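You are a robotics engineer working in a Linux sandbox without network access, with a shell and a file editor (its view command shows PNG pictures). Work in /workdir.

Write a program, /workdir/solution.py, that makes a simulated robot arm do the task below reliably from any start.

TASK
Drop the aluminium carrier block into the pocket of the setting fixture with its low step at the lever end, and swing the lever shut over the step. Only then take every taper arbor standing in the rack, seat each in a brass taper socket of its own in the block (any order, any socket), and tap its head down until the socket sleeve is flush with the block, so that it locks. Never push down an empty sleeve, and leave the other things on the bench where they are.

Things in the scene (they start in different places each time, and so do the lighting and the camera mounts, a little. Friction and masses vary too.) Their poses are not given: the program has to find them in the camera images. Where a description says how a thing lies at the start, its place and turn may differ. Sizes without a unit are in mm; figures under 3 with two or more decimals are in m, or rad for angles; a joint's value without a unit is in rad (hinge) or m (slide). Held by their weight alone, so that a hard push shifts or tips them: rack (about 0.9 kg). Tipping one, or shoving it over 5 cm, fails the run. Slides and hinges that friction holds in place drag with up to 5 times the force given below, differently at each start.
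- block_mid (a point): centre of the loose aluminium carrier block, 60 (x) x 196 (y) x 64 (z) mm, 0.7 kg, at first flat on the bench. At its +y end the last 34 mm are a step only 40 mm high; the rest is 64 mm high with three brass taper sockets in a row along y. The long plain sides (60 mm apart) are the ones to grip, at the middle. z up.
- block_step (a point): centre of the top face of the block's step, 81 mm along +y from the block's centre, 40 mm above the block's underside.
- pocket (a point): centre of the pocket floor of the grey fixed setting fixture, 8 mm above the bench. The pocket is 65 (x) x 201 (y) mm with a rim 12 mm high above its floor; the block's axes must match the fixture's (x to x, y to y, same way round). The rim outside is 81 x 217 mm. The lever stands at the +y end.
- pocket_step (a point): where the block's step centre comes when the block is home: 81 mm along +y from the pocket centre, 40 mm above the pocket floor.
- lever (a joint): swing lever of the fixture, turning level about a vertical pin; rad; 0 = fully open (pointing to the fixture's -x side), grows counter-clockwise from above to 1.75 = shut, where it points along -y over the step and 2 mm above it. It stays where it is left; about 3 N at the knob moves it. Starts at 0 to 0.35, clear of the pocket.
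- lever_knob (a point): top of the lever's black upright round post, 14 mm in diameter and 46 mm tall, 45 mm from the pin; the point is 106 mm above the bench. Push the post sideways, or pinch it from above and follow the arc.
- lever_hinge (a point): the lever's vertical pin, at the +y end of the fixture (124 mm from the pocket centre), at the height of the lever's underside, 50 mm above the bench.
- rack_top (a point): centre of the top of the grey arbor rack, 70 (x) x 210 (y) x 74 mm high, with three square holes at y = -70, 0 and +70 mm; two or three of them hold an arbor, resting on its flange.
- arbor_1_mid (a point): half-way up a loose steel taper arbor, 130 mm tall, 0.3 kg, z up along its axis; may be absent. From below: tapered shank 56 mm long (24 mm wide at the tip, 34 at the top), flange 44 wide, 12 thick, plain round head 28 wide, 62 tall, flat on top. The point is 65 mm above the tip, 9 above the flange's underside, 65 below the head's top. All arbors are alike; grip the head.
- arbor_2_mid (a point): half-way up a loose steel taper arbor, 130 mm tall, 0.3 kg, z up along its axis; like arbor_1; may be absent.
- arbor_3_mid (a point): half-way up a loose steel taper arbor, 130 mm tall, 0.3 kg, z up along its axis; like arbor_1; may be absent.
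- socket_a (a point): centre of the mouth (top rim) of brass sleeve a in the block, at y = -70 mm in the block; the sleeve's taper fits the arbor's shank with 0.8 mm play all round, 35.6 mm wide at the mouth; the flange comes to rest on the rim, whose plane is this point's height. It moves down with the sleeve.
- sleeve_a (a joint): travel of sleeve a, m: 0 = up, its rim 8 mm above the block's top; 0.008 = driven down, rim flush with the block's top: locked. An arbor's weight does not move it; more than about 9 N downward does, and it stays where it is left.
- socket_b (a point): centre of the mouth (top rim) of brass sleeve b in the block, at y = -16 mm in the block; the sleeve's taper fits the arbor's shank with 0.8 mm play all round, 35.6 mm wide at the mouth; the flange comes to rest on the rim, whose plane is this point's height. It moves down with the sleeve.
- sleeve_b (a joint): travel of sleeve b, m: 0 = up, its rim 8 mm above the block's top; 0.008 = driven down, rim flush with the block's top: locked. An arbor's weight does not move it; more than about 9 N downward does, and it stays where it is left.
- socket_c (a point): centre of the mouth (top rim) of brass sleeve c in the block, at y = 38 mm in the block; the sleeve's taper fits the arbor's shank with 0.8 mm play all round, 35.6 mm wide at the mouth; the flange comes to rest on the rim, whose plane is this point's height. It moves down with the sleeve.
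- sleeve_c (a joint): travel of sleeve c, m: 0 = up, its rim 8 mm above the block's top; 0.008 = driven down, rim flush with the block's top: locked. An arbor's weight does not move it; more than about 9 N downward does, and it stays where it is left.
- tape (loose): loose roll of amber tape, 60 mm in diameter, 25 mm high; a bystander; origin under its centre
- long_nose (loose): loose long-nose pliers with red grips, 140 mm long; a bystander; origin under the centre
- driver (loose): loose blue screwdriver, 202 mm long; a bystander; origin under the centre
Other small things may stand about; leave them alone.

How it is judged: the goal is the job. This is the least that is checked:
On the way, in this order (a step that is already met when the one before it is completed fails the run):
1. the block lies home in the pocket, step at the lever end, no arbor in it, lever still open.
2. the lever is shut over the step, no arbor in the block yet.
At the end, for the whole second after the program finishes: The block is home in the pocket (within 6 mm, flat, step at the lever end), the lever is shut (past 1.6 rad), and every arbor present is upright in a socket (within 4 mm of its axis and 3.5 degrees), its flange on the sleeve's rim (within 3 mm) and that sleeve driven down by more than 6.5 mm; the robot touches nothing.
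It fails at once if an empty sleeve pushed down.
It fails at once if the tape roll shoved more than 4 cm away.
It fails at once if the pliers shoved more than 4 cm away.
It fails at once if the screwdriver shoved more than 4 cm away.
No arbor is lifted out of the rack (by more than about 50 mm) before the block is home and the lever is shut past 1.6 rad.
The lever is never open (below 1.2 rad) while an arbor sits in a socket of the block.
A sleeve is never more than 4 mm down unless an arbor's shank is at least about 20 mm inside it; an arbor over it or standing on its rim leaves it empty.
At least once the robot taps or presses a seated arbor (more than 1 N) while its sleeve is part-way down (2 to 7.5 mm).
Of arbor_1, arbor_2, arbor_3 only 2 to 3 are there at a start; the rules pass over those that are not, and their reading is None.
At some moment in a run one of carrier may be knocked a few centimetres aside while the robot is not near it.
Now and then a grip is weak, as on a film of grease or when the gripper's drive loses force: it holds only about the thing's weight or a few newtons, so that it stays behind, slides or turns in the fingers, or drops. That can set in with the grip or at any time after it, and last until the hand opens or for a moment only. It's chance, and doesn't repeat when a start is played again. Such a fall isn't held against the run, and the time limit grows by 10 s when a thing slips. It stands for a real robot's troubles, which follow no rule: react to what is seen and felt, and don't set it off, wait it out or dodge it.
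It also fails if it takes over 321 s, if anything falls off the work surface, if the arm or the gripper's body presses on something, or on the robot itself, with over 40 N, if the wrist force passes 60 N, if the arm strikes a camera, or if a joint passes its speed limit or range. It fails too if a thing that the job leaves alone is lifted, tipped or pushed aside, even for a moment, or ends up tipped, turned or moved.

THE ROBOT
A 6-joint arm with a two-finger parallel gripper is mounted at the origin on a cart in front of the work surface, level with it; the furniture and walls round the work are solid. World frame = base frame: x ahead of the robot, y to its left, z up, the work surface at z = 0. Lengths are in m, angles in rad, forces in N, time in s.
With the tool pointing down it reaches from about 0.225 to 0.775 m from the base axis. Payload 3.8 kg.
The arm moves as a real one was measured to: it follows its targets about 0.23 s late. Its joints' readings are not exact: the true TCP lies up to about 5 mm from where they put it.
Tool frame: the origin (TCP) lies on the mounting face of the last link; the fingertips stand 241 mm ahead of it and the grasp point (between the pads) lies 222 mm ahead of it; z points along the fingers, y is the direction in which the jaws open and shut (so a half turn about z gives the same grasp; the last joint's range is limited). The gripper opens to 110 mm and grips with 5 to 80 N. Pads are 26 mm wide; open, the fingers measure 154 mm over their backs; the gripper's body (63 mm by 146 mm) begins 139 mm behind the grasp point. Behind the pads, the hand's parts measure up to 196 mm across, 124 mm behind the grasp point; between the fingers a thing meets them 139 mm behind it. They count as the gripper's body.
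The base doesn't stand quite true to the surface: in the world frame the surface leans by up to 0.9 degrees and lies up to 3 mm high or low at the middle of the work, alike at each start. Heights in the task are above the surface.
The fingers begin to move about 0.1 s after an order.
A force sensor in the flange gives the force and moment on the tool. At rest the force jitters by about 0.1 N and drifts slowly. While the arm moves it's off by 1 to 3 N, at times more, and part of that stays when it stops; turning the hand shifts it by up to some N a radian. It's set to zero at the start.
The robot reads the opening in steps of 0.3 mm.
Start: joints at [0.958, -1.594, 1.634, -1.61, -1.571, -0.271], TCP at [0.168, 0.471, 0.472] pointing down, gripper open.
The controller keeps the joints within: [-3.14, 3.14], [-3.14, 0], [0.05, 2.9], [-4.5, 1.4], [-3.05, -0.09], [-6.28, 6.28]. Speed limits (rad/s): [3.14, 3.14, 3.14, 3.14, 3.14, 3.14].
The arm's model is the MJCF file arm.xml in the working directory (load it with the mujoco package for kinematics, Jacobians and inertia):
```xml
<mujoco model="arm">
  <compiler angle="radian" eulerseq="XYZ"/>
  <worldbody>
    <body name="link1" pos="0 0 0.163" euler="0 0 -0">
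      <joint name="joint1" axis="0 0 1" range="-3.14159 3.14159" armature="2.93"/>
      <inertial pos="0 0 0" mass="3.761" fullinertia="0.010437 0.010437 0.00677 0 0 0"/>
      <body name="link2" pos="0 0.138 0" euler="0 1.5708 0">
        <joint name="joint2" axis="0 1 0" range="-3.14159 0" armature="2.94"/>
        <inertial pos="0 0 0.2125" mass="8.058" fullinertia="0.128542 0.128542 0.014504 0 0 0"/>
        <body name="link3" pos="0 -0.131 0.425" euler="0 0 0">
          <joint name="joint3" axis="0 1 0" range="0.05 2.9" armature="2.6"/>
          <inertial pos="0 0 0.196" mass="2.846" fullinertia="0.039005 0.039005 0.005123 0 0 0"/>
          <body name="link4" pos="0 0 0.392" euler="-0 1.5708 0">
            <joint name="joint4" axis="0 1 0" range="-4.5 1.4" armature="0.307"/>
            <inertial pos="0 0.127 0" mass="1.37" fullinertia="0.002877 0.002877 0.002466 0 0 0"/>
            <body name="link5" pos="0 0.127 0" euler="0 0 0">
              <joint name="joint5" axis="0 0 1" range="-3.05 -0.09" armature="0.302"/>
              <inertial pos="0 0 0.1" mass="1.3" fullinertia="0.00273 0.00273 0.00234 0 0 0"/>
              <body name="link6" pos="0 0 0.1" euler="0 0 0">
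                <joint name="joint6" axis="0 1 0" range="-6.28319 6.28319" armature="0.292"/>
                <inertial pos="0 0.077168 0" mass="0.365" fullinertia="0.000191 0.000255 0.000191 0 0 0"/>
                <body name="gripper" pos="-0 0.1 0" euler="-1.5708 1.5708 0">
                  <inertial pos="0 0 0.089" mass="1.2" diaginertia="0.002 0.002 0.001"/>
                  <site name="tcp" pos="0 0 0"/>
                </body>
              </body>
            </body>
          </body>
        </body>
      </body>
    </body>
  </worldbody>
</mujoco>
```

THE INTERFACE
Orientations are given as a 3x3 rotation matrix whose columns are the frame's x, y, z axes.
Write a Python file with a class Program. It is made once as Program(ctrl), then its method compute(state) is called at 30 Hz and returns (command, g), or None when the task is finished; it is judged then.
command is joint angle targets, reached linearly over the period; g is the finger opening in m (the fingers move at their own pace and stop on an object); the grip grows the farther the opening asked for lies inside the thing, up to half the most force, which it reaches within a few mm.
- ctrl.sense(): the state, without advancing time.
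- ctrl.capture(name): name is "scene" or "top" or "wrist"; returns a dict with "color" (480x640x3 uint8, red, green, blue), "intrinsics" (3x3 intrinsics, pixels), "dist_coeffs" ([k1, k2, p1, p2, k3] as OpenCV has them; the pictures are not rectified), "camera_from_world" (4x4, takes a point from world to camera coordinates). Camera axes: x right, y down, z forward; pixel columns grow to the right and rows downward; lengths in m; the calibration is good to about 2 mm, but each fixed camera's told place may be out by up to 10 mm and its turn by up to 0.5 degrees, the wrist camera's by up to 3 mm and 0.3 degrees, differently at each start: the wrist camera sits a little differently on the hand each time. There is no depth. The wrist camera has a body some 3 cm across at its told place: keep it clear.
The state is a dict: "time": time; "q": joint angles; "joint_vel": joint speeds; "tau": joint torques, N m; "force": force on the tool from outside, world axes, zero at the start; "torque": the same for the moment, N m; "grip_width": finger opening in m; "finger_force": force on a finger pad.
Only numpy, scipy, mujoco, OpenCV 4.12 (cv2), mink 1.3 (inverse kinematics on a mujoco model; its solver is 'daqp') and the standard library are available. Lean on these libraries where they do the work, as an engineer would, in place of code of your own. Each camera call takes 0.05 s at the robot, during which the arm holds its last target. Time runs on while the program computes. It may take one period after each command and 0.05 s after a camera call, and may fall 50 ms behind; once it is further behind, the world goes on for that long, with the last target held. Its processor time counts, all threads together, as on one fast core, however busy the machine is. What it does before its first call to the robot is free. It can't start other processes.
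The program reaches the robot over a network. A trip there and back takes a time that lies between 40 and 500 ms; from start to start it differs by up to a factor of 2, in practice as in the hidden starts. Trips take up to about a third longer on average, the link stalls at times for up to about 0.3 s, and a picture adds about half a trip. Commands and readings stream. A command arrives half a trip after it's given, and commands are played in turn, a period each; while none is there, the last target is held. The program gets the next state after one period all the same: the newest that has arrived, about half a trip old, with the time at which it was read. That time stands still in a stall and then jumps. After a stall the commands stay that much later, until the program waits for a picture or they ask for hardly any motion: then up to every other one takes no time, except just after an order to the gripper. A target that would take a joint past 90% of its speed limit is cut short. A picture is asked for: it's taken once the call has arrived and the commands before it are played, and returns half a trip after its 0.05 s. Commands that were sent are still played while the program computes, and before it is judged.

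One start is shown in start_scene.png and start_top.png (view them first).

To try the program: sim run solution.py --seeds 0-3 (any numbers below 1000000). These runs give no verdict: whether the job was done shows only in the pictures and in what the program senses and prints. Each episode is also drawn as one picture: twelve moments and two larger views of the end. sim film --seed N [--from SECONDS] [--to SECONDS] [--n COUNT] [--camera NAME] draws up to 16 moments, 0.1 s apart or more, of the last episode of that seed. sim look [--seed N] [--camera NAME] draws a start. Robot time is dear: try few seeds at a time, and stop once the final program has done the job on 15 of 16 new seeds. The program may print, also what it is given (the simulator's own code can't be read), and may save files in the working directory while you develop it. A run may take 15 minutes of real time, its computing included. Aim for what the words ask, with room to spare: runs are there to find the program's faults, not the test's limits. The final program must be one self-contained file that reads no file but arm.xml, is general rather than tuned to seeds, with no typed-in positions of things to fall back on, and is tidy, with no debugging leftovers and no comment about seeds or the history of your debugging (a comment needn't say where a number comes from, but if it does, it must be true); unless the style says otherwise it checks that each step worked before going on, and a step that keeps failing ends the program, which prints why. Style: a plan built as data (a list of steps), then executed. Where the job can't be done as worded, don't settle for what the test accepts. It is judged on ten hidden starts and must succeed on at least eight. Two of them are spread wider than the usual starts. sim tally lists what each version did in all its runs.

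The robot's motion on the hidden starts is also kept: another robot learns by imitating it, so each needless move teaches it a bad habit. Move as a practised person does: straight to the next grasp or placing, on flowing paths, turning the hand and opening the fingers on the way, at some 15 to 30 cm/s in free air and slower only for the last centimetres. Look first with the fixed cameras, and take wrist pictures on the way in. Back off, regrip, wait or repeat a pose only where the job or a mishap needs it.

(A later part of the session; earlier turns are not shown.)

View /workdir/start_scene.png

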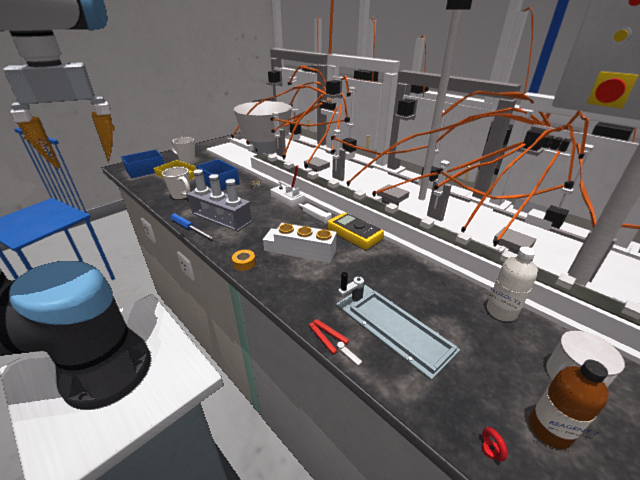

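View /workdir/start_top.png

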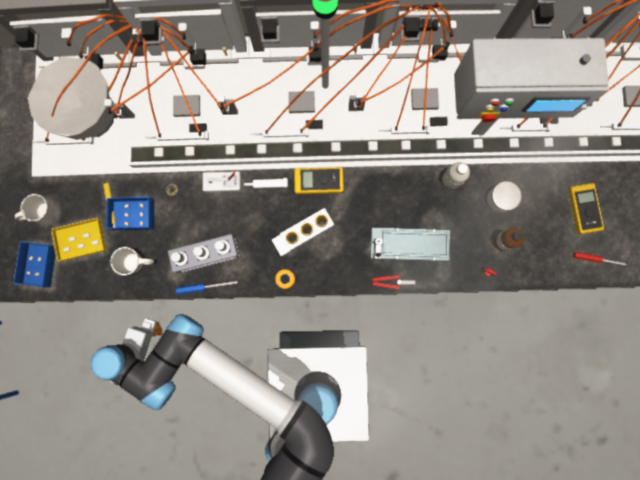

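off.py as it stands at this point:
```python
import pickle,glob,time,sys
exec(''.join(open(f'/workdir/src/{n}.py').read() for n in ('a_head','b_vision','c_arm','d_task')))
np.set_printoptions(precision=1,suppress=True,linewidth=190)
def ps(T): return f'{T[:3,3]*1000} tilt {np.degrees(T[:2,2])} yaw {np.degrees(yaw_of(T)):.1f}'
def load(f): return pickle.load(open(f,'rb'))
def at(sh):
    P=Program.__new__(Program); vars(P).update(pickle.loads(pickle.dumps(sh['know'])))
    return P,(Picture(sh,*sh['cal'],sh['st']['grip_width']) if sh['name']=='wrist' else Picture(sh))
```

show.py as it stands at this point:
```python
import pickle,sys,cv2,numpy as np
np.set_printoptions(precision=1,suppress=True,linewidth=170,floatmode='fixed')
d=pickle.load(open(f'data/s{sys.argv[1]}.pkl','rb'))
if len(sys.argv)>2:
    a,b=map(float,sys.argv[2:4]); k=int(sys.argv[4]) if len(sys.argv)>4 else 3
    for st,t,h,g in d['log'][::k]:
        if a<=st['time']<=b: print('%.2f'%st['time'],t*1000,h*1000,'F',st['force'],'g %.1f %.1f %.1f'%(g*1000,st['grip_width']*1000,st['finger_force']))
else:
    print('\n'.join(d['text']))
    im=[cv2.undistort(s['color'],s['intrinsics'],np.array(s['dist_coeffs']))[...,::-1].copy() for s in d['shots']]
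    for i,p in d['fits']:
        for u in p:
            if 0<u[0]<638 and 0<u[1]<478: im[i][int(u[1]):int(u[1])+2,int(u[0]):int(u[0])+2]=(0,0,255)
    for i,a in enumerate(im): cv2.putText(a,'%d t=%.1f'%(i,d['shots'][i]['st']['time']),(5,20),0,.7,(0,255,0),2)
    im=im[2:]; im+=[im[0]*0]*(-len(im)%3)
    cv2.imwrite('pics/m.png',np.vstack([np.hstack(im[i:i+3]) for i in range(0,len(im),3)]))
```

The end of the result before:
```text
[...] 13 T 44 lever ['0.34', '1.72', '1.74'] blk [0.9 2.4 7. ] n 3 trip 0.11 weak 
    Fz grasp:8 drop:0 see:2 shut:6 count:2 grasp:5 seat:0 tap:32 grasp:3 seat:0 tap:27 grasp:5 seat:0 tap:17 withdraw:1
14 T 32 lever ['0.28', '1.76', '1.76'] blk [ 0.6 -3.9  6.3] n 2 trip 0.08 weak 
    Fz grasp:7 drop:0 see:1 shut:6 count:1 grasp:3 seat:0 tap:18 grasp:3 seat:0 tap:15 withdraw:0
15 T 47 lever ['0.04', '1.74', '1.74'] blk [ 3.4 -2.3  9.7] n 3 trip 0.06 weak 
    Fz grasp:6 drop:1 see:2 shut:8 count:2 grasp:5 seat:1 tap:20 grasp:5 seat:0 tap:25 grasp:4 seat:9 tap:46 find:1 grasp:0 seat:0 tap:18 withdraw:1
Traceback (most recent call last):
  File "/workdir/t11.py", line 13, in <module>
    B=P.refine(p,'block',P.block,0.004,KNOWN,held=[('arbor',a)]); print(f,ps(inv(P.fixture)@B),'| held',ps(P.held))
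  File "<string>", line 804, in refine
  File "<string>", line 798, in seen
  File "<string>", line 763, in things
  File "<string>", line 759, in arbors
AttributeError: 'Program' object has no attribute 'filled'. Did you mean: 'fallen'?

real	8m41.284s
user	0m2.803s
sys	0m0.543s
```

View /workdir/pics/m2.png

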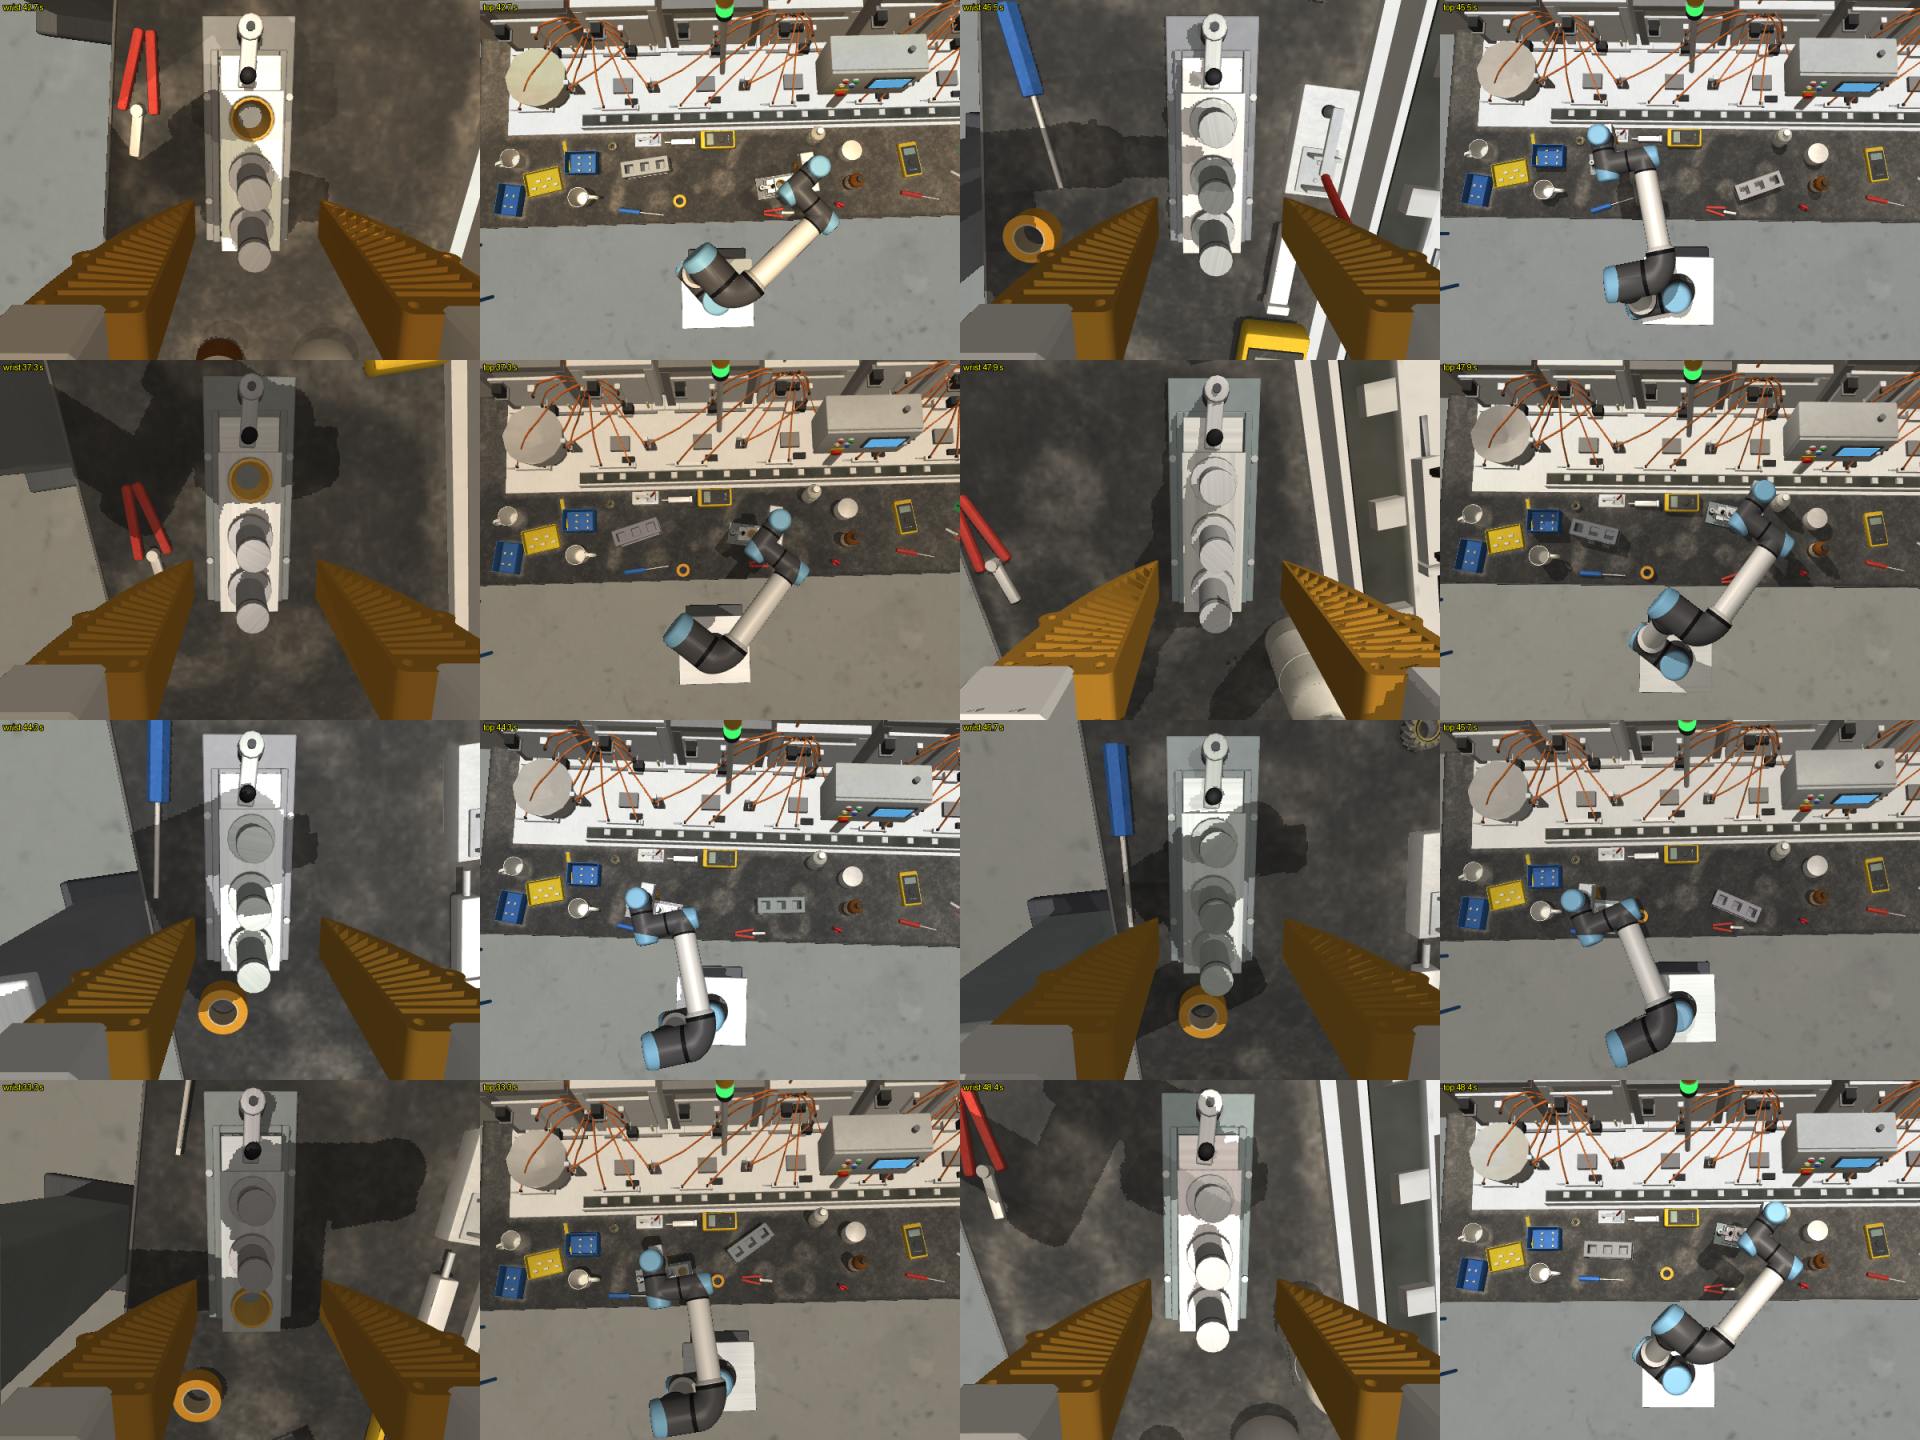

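```bash
cd /workdir; cat > t12.py <<'E'
from off import *
for s in sys.argv[1:]:
    d=load(f'data/s{s}.pkl'); o=[]
    S=d['shots']; print(s,'top->wrist block',(S[3]['know']['block']-S[2]['know']['block'])[:2,3]*1000,'fix',(S[5]['know']['fixture']-S[2]['know']['fixture'])[:2,3]*1000)
    for sh in S[6:]:
        k=sh['know']; T=inv(k['fixture'])@k['block']; x='%s %.1f'%(T[:3,3]*1000,np.degrees(yaw_of(T)))
        if x not in o:o.append(x)
    print('    ',*o)
E
python t12.py 5 6 7 8 9 10 11 12 13 14 15; python show.py 15 40 43.6 3; python show.py 15 | grep "pic10" | cut -c1-160;  python show.py 11 17.8 21.3 4; python show.py 11 | grep "pic8" | cut -c1-160; python show.py 15 >/dev/null; python -c "
import cv2; a=cv2.imread('pics/m.png'); cv2.imwrite('pics/m.png',cv2.resize(a[960:1340,1480:1760],None,fx=3,fy=3))"
```

View /workdir/pics/m.png

```text
5 top->wrist block [ 2.5 -1.8] fix [ 3.6 -1.1]
     [-0.8  0.   9.2] -0.2 [0.5 0.1 8.6] -0.1 [ 4.9 -0.7  8.7] -0.1 [ 5.4 -0.4 10. ] 0.0
6 top->wrist block [-1.5  2.5] fix [-3.4  1.8]
     [-0.8  1.1  8.6] -0.1 [0.5 2.3 7.9] -0.1 [0.3 1.9 7.6] -0.1 [-0.1  2.1  7.9] -0.1
7 top->wrist block [-3.9 -5.2] fix [-2.9 -3.7]
     [-0.3  0.   8.1] 0.1 [-0.5  0.   7.6] 0.1 [-0.2 -0.5  7.1] 0.1 [0.1 2.3 7.8] 0.1
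8 top->wrist block [0.8 1.1] fix [1.8 0.5]
     [-0.1  1.5  9.4] 0.1 [1.9 1.5 9.3] 0.1 [3.9 2.3 9.2] 0.2
9 top->wrist block [-8.2 -6.2] fix [-9.2 -5. ]
     [-1.   0.7  8.5] 0.1 [0.2 0.9 6.7] 0.1 [0.6 0.7 7.4] 0.1 [0.9 3.4 7.8] 0.1
10 top->wrist block [  4.8 -10. ] fix [  2.7 -13.2]
     [-0.3  0.2  8.7] 0.1 [ 0.5 -0.1  8.3] 0.1 [ 0.2 -0.2  8.2] 0.1
11 top->wrist block [17.4 -4.3] fix [16.7 -5.1]
     [-0.8  0.5  8.2] -0.0 [ 1.4 -0.8  6.3] 0.1 [-0.1  1.   5.9] 0.1 [-0.6  1.4  7. ] 0.1
12 top->wrist block [ -0.3 -12.5] fix [ -1.5 -11.5]
     [-0.4  0.   8.5] 0.1 [2.3 1.8 7.7] 0.3 [2.9 1.4 7.5] 0.4 [3.5 1.3 7.5] 0.3
13 top->wrist block [-10.6  -9.2] fix [-10.1  -9.3]
     [-1.  -0.3  6.8] -0.1 [-0.1 -0.1  5.5] -0.1 [ 0.4 -0.3  5.9] -0.1 [0.9 2.4 7. ] -0.1
14 top->wrist block [  6.6 -12.4] fix [  6.8 -12.1]
     [-0.9 -0.2  7.7] 0.0 [-0.  -0.6  6. ] -0.0 [ 0.6 -3.9  6.3] -0.1
15 top->wrist block [  5.  -10.7] fix [  3.4 -12.9]
     [0.2 0.2 8.2] 0.4 [ 2.7 -1.2  8.2] 0.4 [ 2.4 -2.1  7.8] 0.4 [ 1.  -2.8  5. ] 0.4 [ 3.4 -2.3  9.7] 0.7
40.02 [ 603.3 -277.8  219.7] [ 598.7 -214.1  219.4] F [ 0.2  1.0 -3.2] g 18.0 25.3 40.0
40.12 [ 603.7 -282.8  219.7] [ 600.8 -240.6  219.4] F [-0.8 -0.3 -2.5] g 18.0 25.3 40.0
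40.21 [ 603.7 -283.3  219.6] [ 603.3 -278.4  219.2] F [-0.6 -0.5 -3.6] g 18.0 25.3 40.0
40.52 [ 603.6 -283.4  217.7] [ 603.5 -282.2  219.2] F [-0.7  0.2 -3.2] g 18.0 25.3 40.0
40.62 [ 603.4 -283.4  211.1] [ 603.6 -282.9  219.1] F [-0.7  0.2 -3.2] g 18.0 25.3 40.0
40.73 [ 602.9 -283.5  199.3] [ 603.6 -283.2  217.4] F [-0.5  0.5 -2.3] g 18.0 25.3 40.0
40.83 [ 602.4 -283.5  184.7] [ 603.4 -283.3  212.0] F [-0.5  0.3 -1.5] g 18.0 25.3 40.0
40.92 [ 602.1 -283.6  169.7] [ 603.0 -283.5  201.9] F [ 0.3  0.3 -1.8] g 18.0 25.3 40.0
41.02 [ 602.1 -283.6  154.8] [ 602.6 -283.5  188.6] F [-0.8  0.0 -3.3] g 18.0 25.3 40.0
41.12 [ 602.1 -283.6  140.7] [ 602.3 -283.6  174.2] F [-0.3 -0.0 -3.1] g 26.0 25.3 40.0
41.16 [ 602.1 -283.6  129.0] [ 602.2 -283.6  169.3] F [-0.6  0.2 -3.4] g 26.0 25.3 40.0
41.32 [ 602.1 -283.6  121.0] [ 602.0 -283.5  146.7] F [-0.0  0.4 -3.7] g 26.0 26.1 10.2
41.42 [ 602.1 -283.6  116.6] [ 601.9 -283.4  135.3] F [-0.3 -0.2 -3.0] g 26.0 26.1 9.8
41.52 [ 602.1 -283.6  115.0] [ 601.9 -283.4  126.6] F [ 0.2  1.0 -2.9] g 26.0 26.1 9.8
41.62 [ 602.1 -283.6  114.7] [ 601.9 -283.3  120.3] F [ 0.2  2.0 -2.9] g 26.0 26.1 9.8
41.73 [ 602.1 -283.6  114.7] [ 602.1 -283.1  116.8] F [0.5 4.4 7.5] g 40.0 26.1 10.1
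41.82 [ 602.1 -283.6  118.4] [ 602.5 -283.2  116.2] F [-0.5  4.0  8.8] g 40.0 26.1 10.5
41.92 [ 602.1 -283.6  134.9] [ 602.2 -283.5  115.4] F [-0.6 -0.0  0.3] g 40.0 34.6 0.0
42.02 [ 602.0 -283.6  158.8] [ 601.9 -283.5  115.9] F [-0.4 -0.0 -0.7] g 40.0 39.3 0.0
42.12 [ 602.0 -283.6  173.0] [ 601.8 -283.4  123.5] F [-0.5 -0.0 -1.7] g 40.0 39.9 0.0
42.23 [ 602.0 -283.6  175.7] [ 602.0 -283.6  141.5] F [-1.2 -0.3  0.2] g 40.0 39.9 0.0
42.33 [ 602.0 -283.6  175.7] [ 602.4 -283.9  160.4] F [0.2 0.6 1.1] g 4.0 39.9 0.0
42.42 [ 602.0 -283.6  175.4] [ 602.4 -283.8  170.6] F [-0.6  0.0  1.0] g 4.0 39.9 0.0
42.52 [ 602.0 -283.6  172.9] [ 602.2 -283.7  174.0] F [-0.5  0.4  0.4] g 4.0 28.4 0.0
42.62 [ 602.0 -283.6  169.0] [ 602.1 -283.6  175.0] F [-0.7  0.5  0.3] g 4.0 7.3 0.0
42.73 [ 602.0 -283.6  165.0] [ 602.1 -283.6  174.9] F [-0.5  0.5  0.6] g 4.0 4.5 0.0
42.82 [ 602.0 -283.6  161.0] [ 602.1 -283.6  173.6] F [-0.5  0.4  0.3] g 4.0 3.9 0.0
42.92 [ 602.0 -283.6  157.1] [ 602.1 -283.6  170.7] F [-0.3  0.2  0.8] g 4.0 3.9 0.0
43.02 [ 602.0 -283.6  154.6] [ 602.3 -283.8  167.7] F [-1.3  0.9  9.3] g 4.0 3.9 4.3
43.12 [ 602.0 -283.6  154.2] [ 602.3 -283.8  164.3] F [-2.0  0.6  9.4] g 4.0 3.9 4.2
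43.23 [ 602.0 -283.6  154.2] [ 602.4 -283.8  160.7] F [-2.7  1.4 18.0] g 4.0 3.9 9.3
43.33 [ 602.0 -283.6  154.2] [ 603.0 -284.3  159.8] F [-5.1  2.1 34.6] g 4.0 3.9 16.8
43.42 [ 602.0 -283.6  154.2] [ 603.3 -284.5  159.4] F [-6.8  3.3 41.6] g 4.0 3.9 20.3
43.52 [ 602.0 -283.6  154.2] [ 603.4 -284.6  159.2] F [-7.1  3.9 44.5] g 50.0 3.9 21.8
      fit pic10 n=104 share=0.90 [ 603.  -273.1  178.2] tilt [ 0.1 -0.2] yaw 167.9  | hand [-0.1 -0.  41. ] tilt [ 0.1 -0.1] yaw 90.0
      fit pic10 n=104 share=0.89 [ 603.  -273.   178.7] tilt [ 0.2 -0.1] yaw 167.9  | hand [-0.2 -0.  40.5] tilt [ 0.1 -0.1] yaw 90.0
      fit pic10 n=104 share=0.90 [ 603.  -273.3  177.6] tilt [ 0.1 -0.3] yaw 167.9  | hand [ 0.1 -0.1 41.6] tilt [ 0.2 -0.1] yaw 90.0
      fit pic10 n=105 share=0.89 [ 602.9 -273.4  176.9] tilt [ 0.1 -0.3] yaw 167.9  | hand [ 0.2 -0.1 42.3] tilt [ 0.3 -0.1] yaw 90.0
      fit pic10 n=105 share=0.82 [ 602.9 -273.8  175.4] tilt [ 0.1 -0.5] yaw 167.9  | hand [ 0.6 -0.1 43.8] tilt [ 0.4 -0.1] yaw 90.0
      fit pic10 n=103 share=0.80 [ 602.9 -274.9  170.3] tilt [ 0. -1.] yaw 167.9  | hand [ 1.7 -0.3 48.9] tilt [ 1.  -0.2] yaw 90.0
      fit pic10 n=135 share=0.84 [ 594.2 -320.6    3.5] tilt [-0.1  0.1] yaw -12.2  | hand [ 48.2  -1.6 215.7] tilt [-0.1  0.1] yaw -89.9
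      fit pic10 n=131 share=0.87 [ 594.3 -320.9    0.7] tilt [-0.1  0.1] yaw -12.1  | hand [ 48.5  -1.7 218.5] tilt [-0.1  0.1] yaw -90.0
      fit pic10 n=139 share=0.82 [ 594.1 -320.3    5.4] tilt [-0.1  0.1] yaw -12.3  | hand [ 47.9  -1.4 213.8] tilt [-0.1  0.1] yaw -89.8
17.92 [545.9 228.5 198.0] [539.9 285.7 181.1] F [-0.6  1.7  0.3] g 18.0 25.3 40.0
18.05 [550.0 191.4 198.0] [542.6 261.4 193.4] F [-0.5  0.8 -1.1] g 18.0 24.7 32.8
18.18 [554.1 154.3 198.0] [546.4 227.7 196.7] F [ 0.4 -0.5 -1.3] g 18.0 24.7 31.6
18.32 [558.2 117.2 198.0] [550.4 191.5 197.5] F [-0.4  0.0 -2.3] g 18.0 24.7 31.6
18.46 [562.3  80.1 198.0] [554.8 152.3 197.8] F [-0.7 -0.0 -3.4] g 18.0 24.7 31.6
18.58 [566.4  43.0 198.0] [558.6 117.6 197.8] F [-0.7  0.8 -1.8] g 18.0 24.7 31.6
18.72 [570.5   5.9 198.0] [562.8  80.6 197.8] F [ 0.3  0.3 -2.3] g 18.0 24.7 31.6
18.85 [574.6 -31.2 198.0] [566.8  43.6 197.8] F [ 0.7  0.4 -1.4] g 18.0 24.7 31.6
18.98 [578.7 -68.3 198.0] [570.9   6.5 197.8] F [-0.1  0.0 -1.7] g 18.0 24.7 31.6
19.12 [ 582.8 -105.4  198.0] [575.1 -30.6 197.8] F [-0.7  0.8 -2.1] g 18.0 24.7 31.6
19.25 [ 587.0 -142.5  198.0] [579.2 -67.6 197.8] F [-0.8  0.0 -1.5] g 18.0 24.7 31.6
19.38 [ 591.1 -179.6  198.0] [ 583.3 -104.8  197.9] F [-0.1  0.3 -2.4] g 18.0 24.7 31.6
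19.52 [ 595.2 -216.7  198.0] [ 587.4 -141.8  197.9] F [-0.3  0.0 -1.8] g 18.0 24.7 31.6
19.65 [ 599.3 -253.9  198.0] [ 591.5 -178.9  197.9] F [ 0.8 -0.5 -1.7] g 18.0 24.7 31.6
19.79 [ 603.4 -291.0  198.0] [ 595.9 -218.3  198.0] F [ 0.8  0.2 -2.2] g 18.0 24.7 31.6
19.92 [ 607.1 -324.8  198.0] [ 599.8 -253.1  197.9] F [ 0.2 -0.4 -1.7] g 18.0 24.7 31.6
20.06 [ 609.3 -344.7  198.0] [ 604.1 -292.3  198.0] F [ 0.0 -1.2 -2.1] g 18.0 24.7 31.6
20.18 [ 609.8 -349.2  198.0] [ 607.2 -322.2  197.9] F [ 0.1 -2.0 -1.2] g 18.0 24.7 31.6
20.56 [ 610.0 -349.3  197.0] [ 609.7 -348.6  197.7] F [ 0.0 -0.2 -1.8] g 18.0 24.7 31.6
20.69 [ 610.9 -349.6  189.5] [ 609.7 -349.1  197.6] F [ 0.0 -0.0 -1.7] g 18.0 24.7 31.6
20.82 [ 611.8 -349.8  173.1] [ 610.1 -349.3  195.9] F [-0.5 -0.3 -0.8] g 18.0 24.7 31.6
20.96 [ 612.1 -349.9  153.5] [ 611.0 -349.6  187.7] F [-0.3  0.2 -0.8] g 26.0 24.7 31.6
21.09 [ 612.1 -349.9  136.3] [ 611.8 -349.8  171.9] F [ 0.4  0.0 -1.5] g 26.0 24.7 31.6
21.23 [ 612.1 -349.9  125.2] [ 612.0 -349.9  153.3] F [ 0.2 -0.6 -1.5] g 26.0 26.1 10.5
      fit pic8 n=102 share=0.97 [ 608.9 -344.   155.1] tilt [-0.  -0.2] yaw 167.2  | hand [ 1.1 -0.1 42.6] tilt [ 0.2 -0. ] yaw 90.0
      fit pic8 n=102 share=0.98 [ 608.9 -344.   155.3] tilt [-0.  -0.2] yaw 167.2  | hand [ 1.1 -0.1 42.4] tilt [0.2 0. ] yaw 90.0
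      fit pic8 n=101 share=0.97 [ 608.9 -344.1  154.8] tilt [-0.  -0.3] yaw 167.2  | hand [ 1.2 -0.1 42.9] tilt [ 0.3 -0. ] yaw 90.0
      fit pic8 n=102 share=0.98 [ 608.9 -343.9  155.6] tilt [-0.  -0.2] yaw 167.2  | hand [ 1.  -0.1 42.1] tilt [0.1 0. ] yaw 90.0
      fit pic8 n=101 share=0.97 [ 608.9 -344.2  154.6] tilt [-0.  -0.3] yaw 167.2  | hand [ 1.2 -0.1 43.1] tilt [ 0.3 -0. ] yaw 90.0
      fit pic8 n=102 share=0.53 [ 608.6 -346.5  146.5] tilt [0.3 1.1] yaw 167.2  | hand [ 3.7 -0.3 51.2] tilt [-1.2  0. ] yaw 90.0
      fit pic8 n=249 share=0.81 [ 627.2 -282.7    4.1] tilt [ 0. -0.] yaw -12.6  | hand [-62.6  -4.4 193.6] tilt [-0. -0.] yaw -90.2
      fit pic8 n=245 share=0.81 [ 627.2 -282.8    4.1] tilt [ 0. -0.] yaw -12.7  | hand [-62.6  -4.4 193.7] tilt [-0. -0.] yaw -90.2
      fit pic8 n=251 share=0.49 [ 627.6 -280.7    4.1] tilt [ 0. -0.] yaw -12.6  | hand [-64.8  -4.3 193.6] tilt [-0. -0.] yaw -90.2
```

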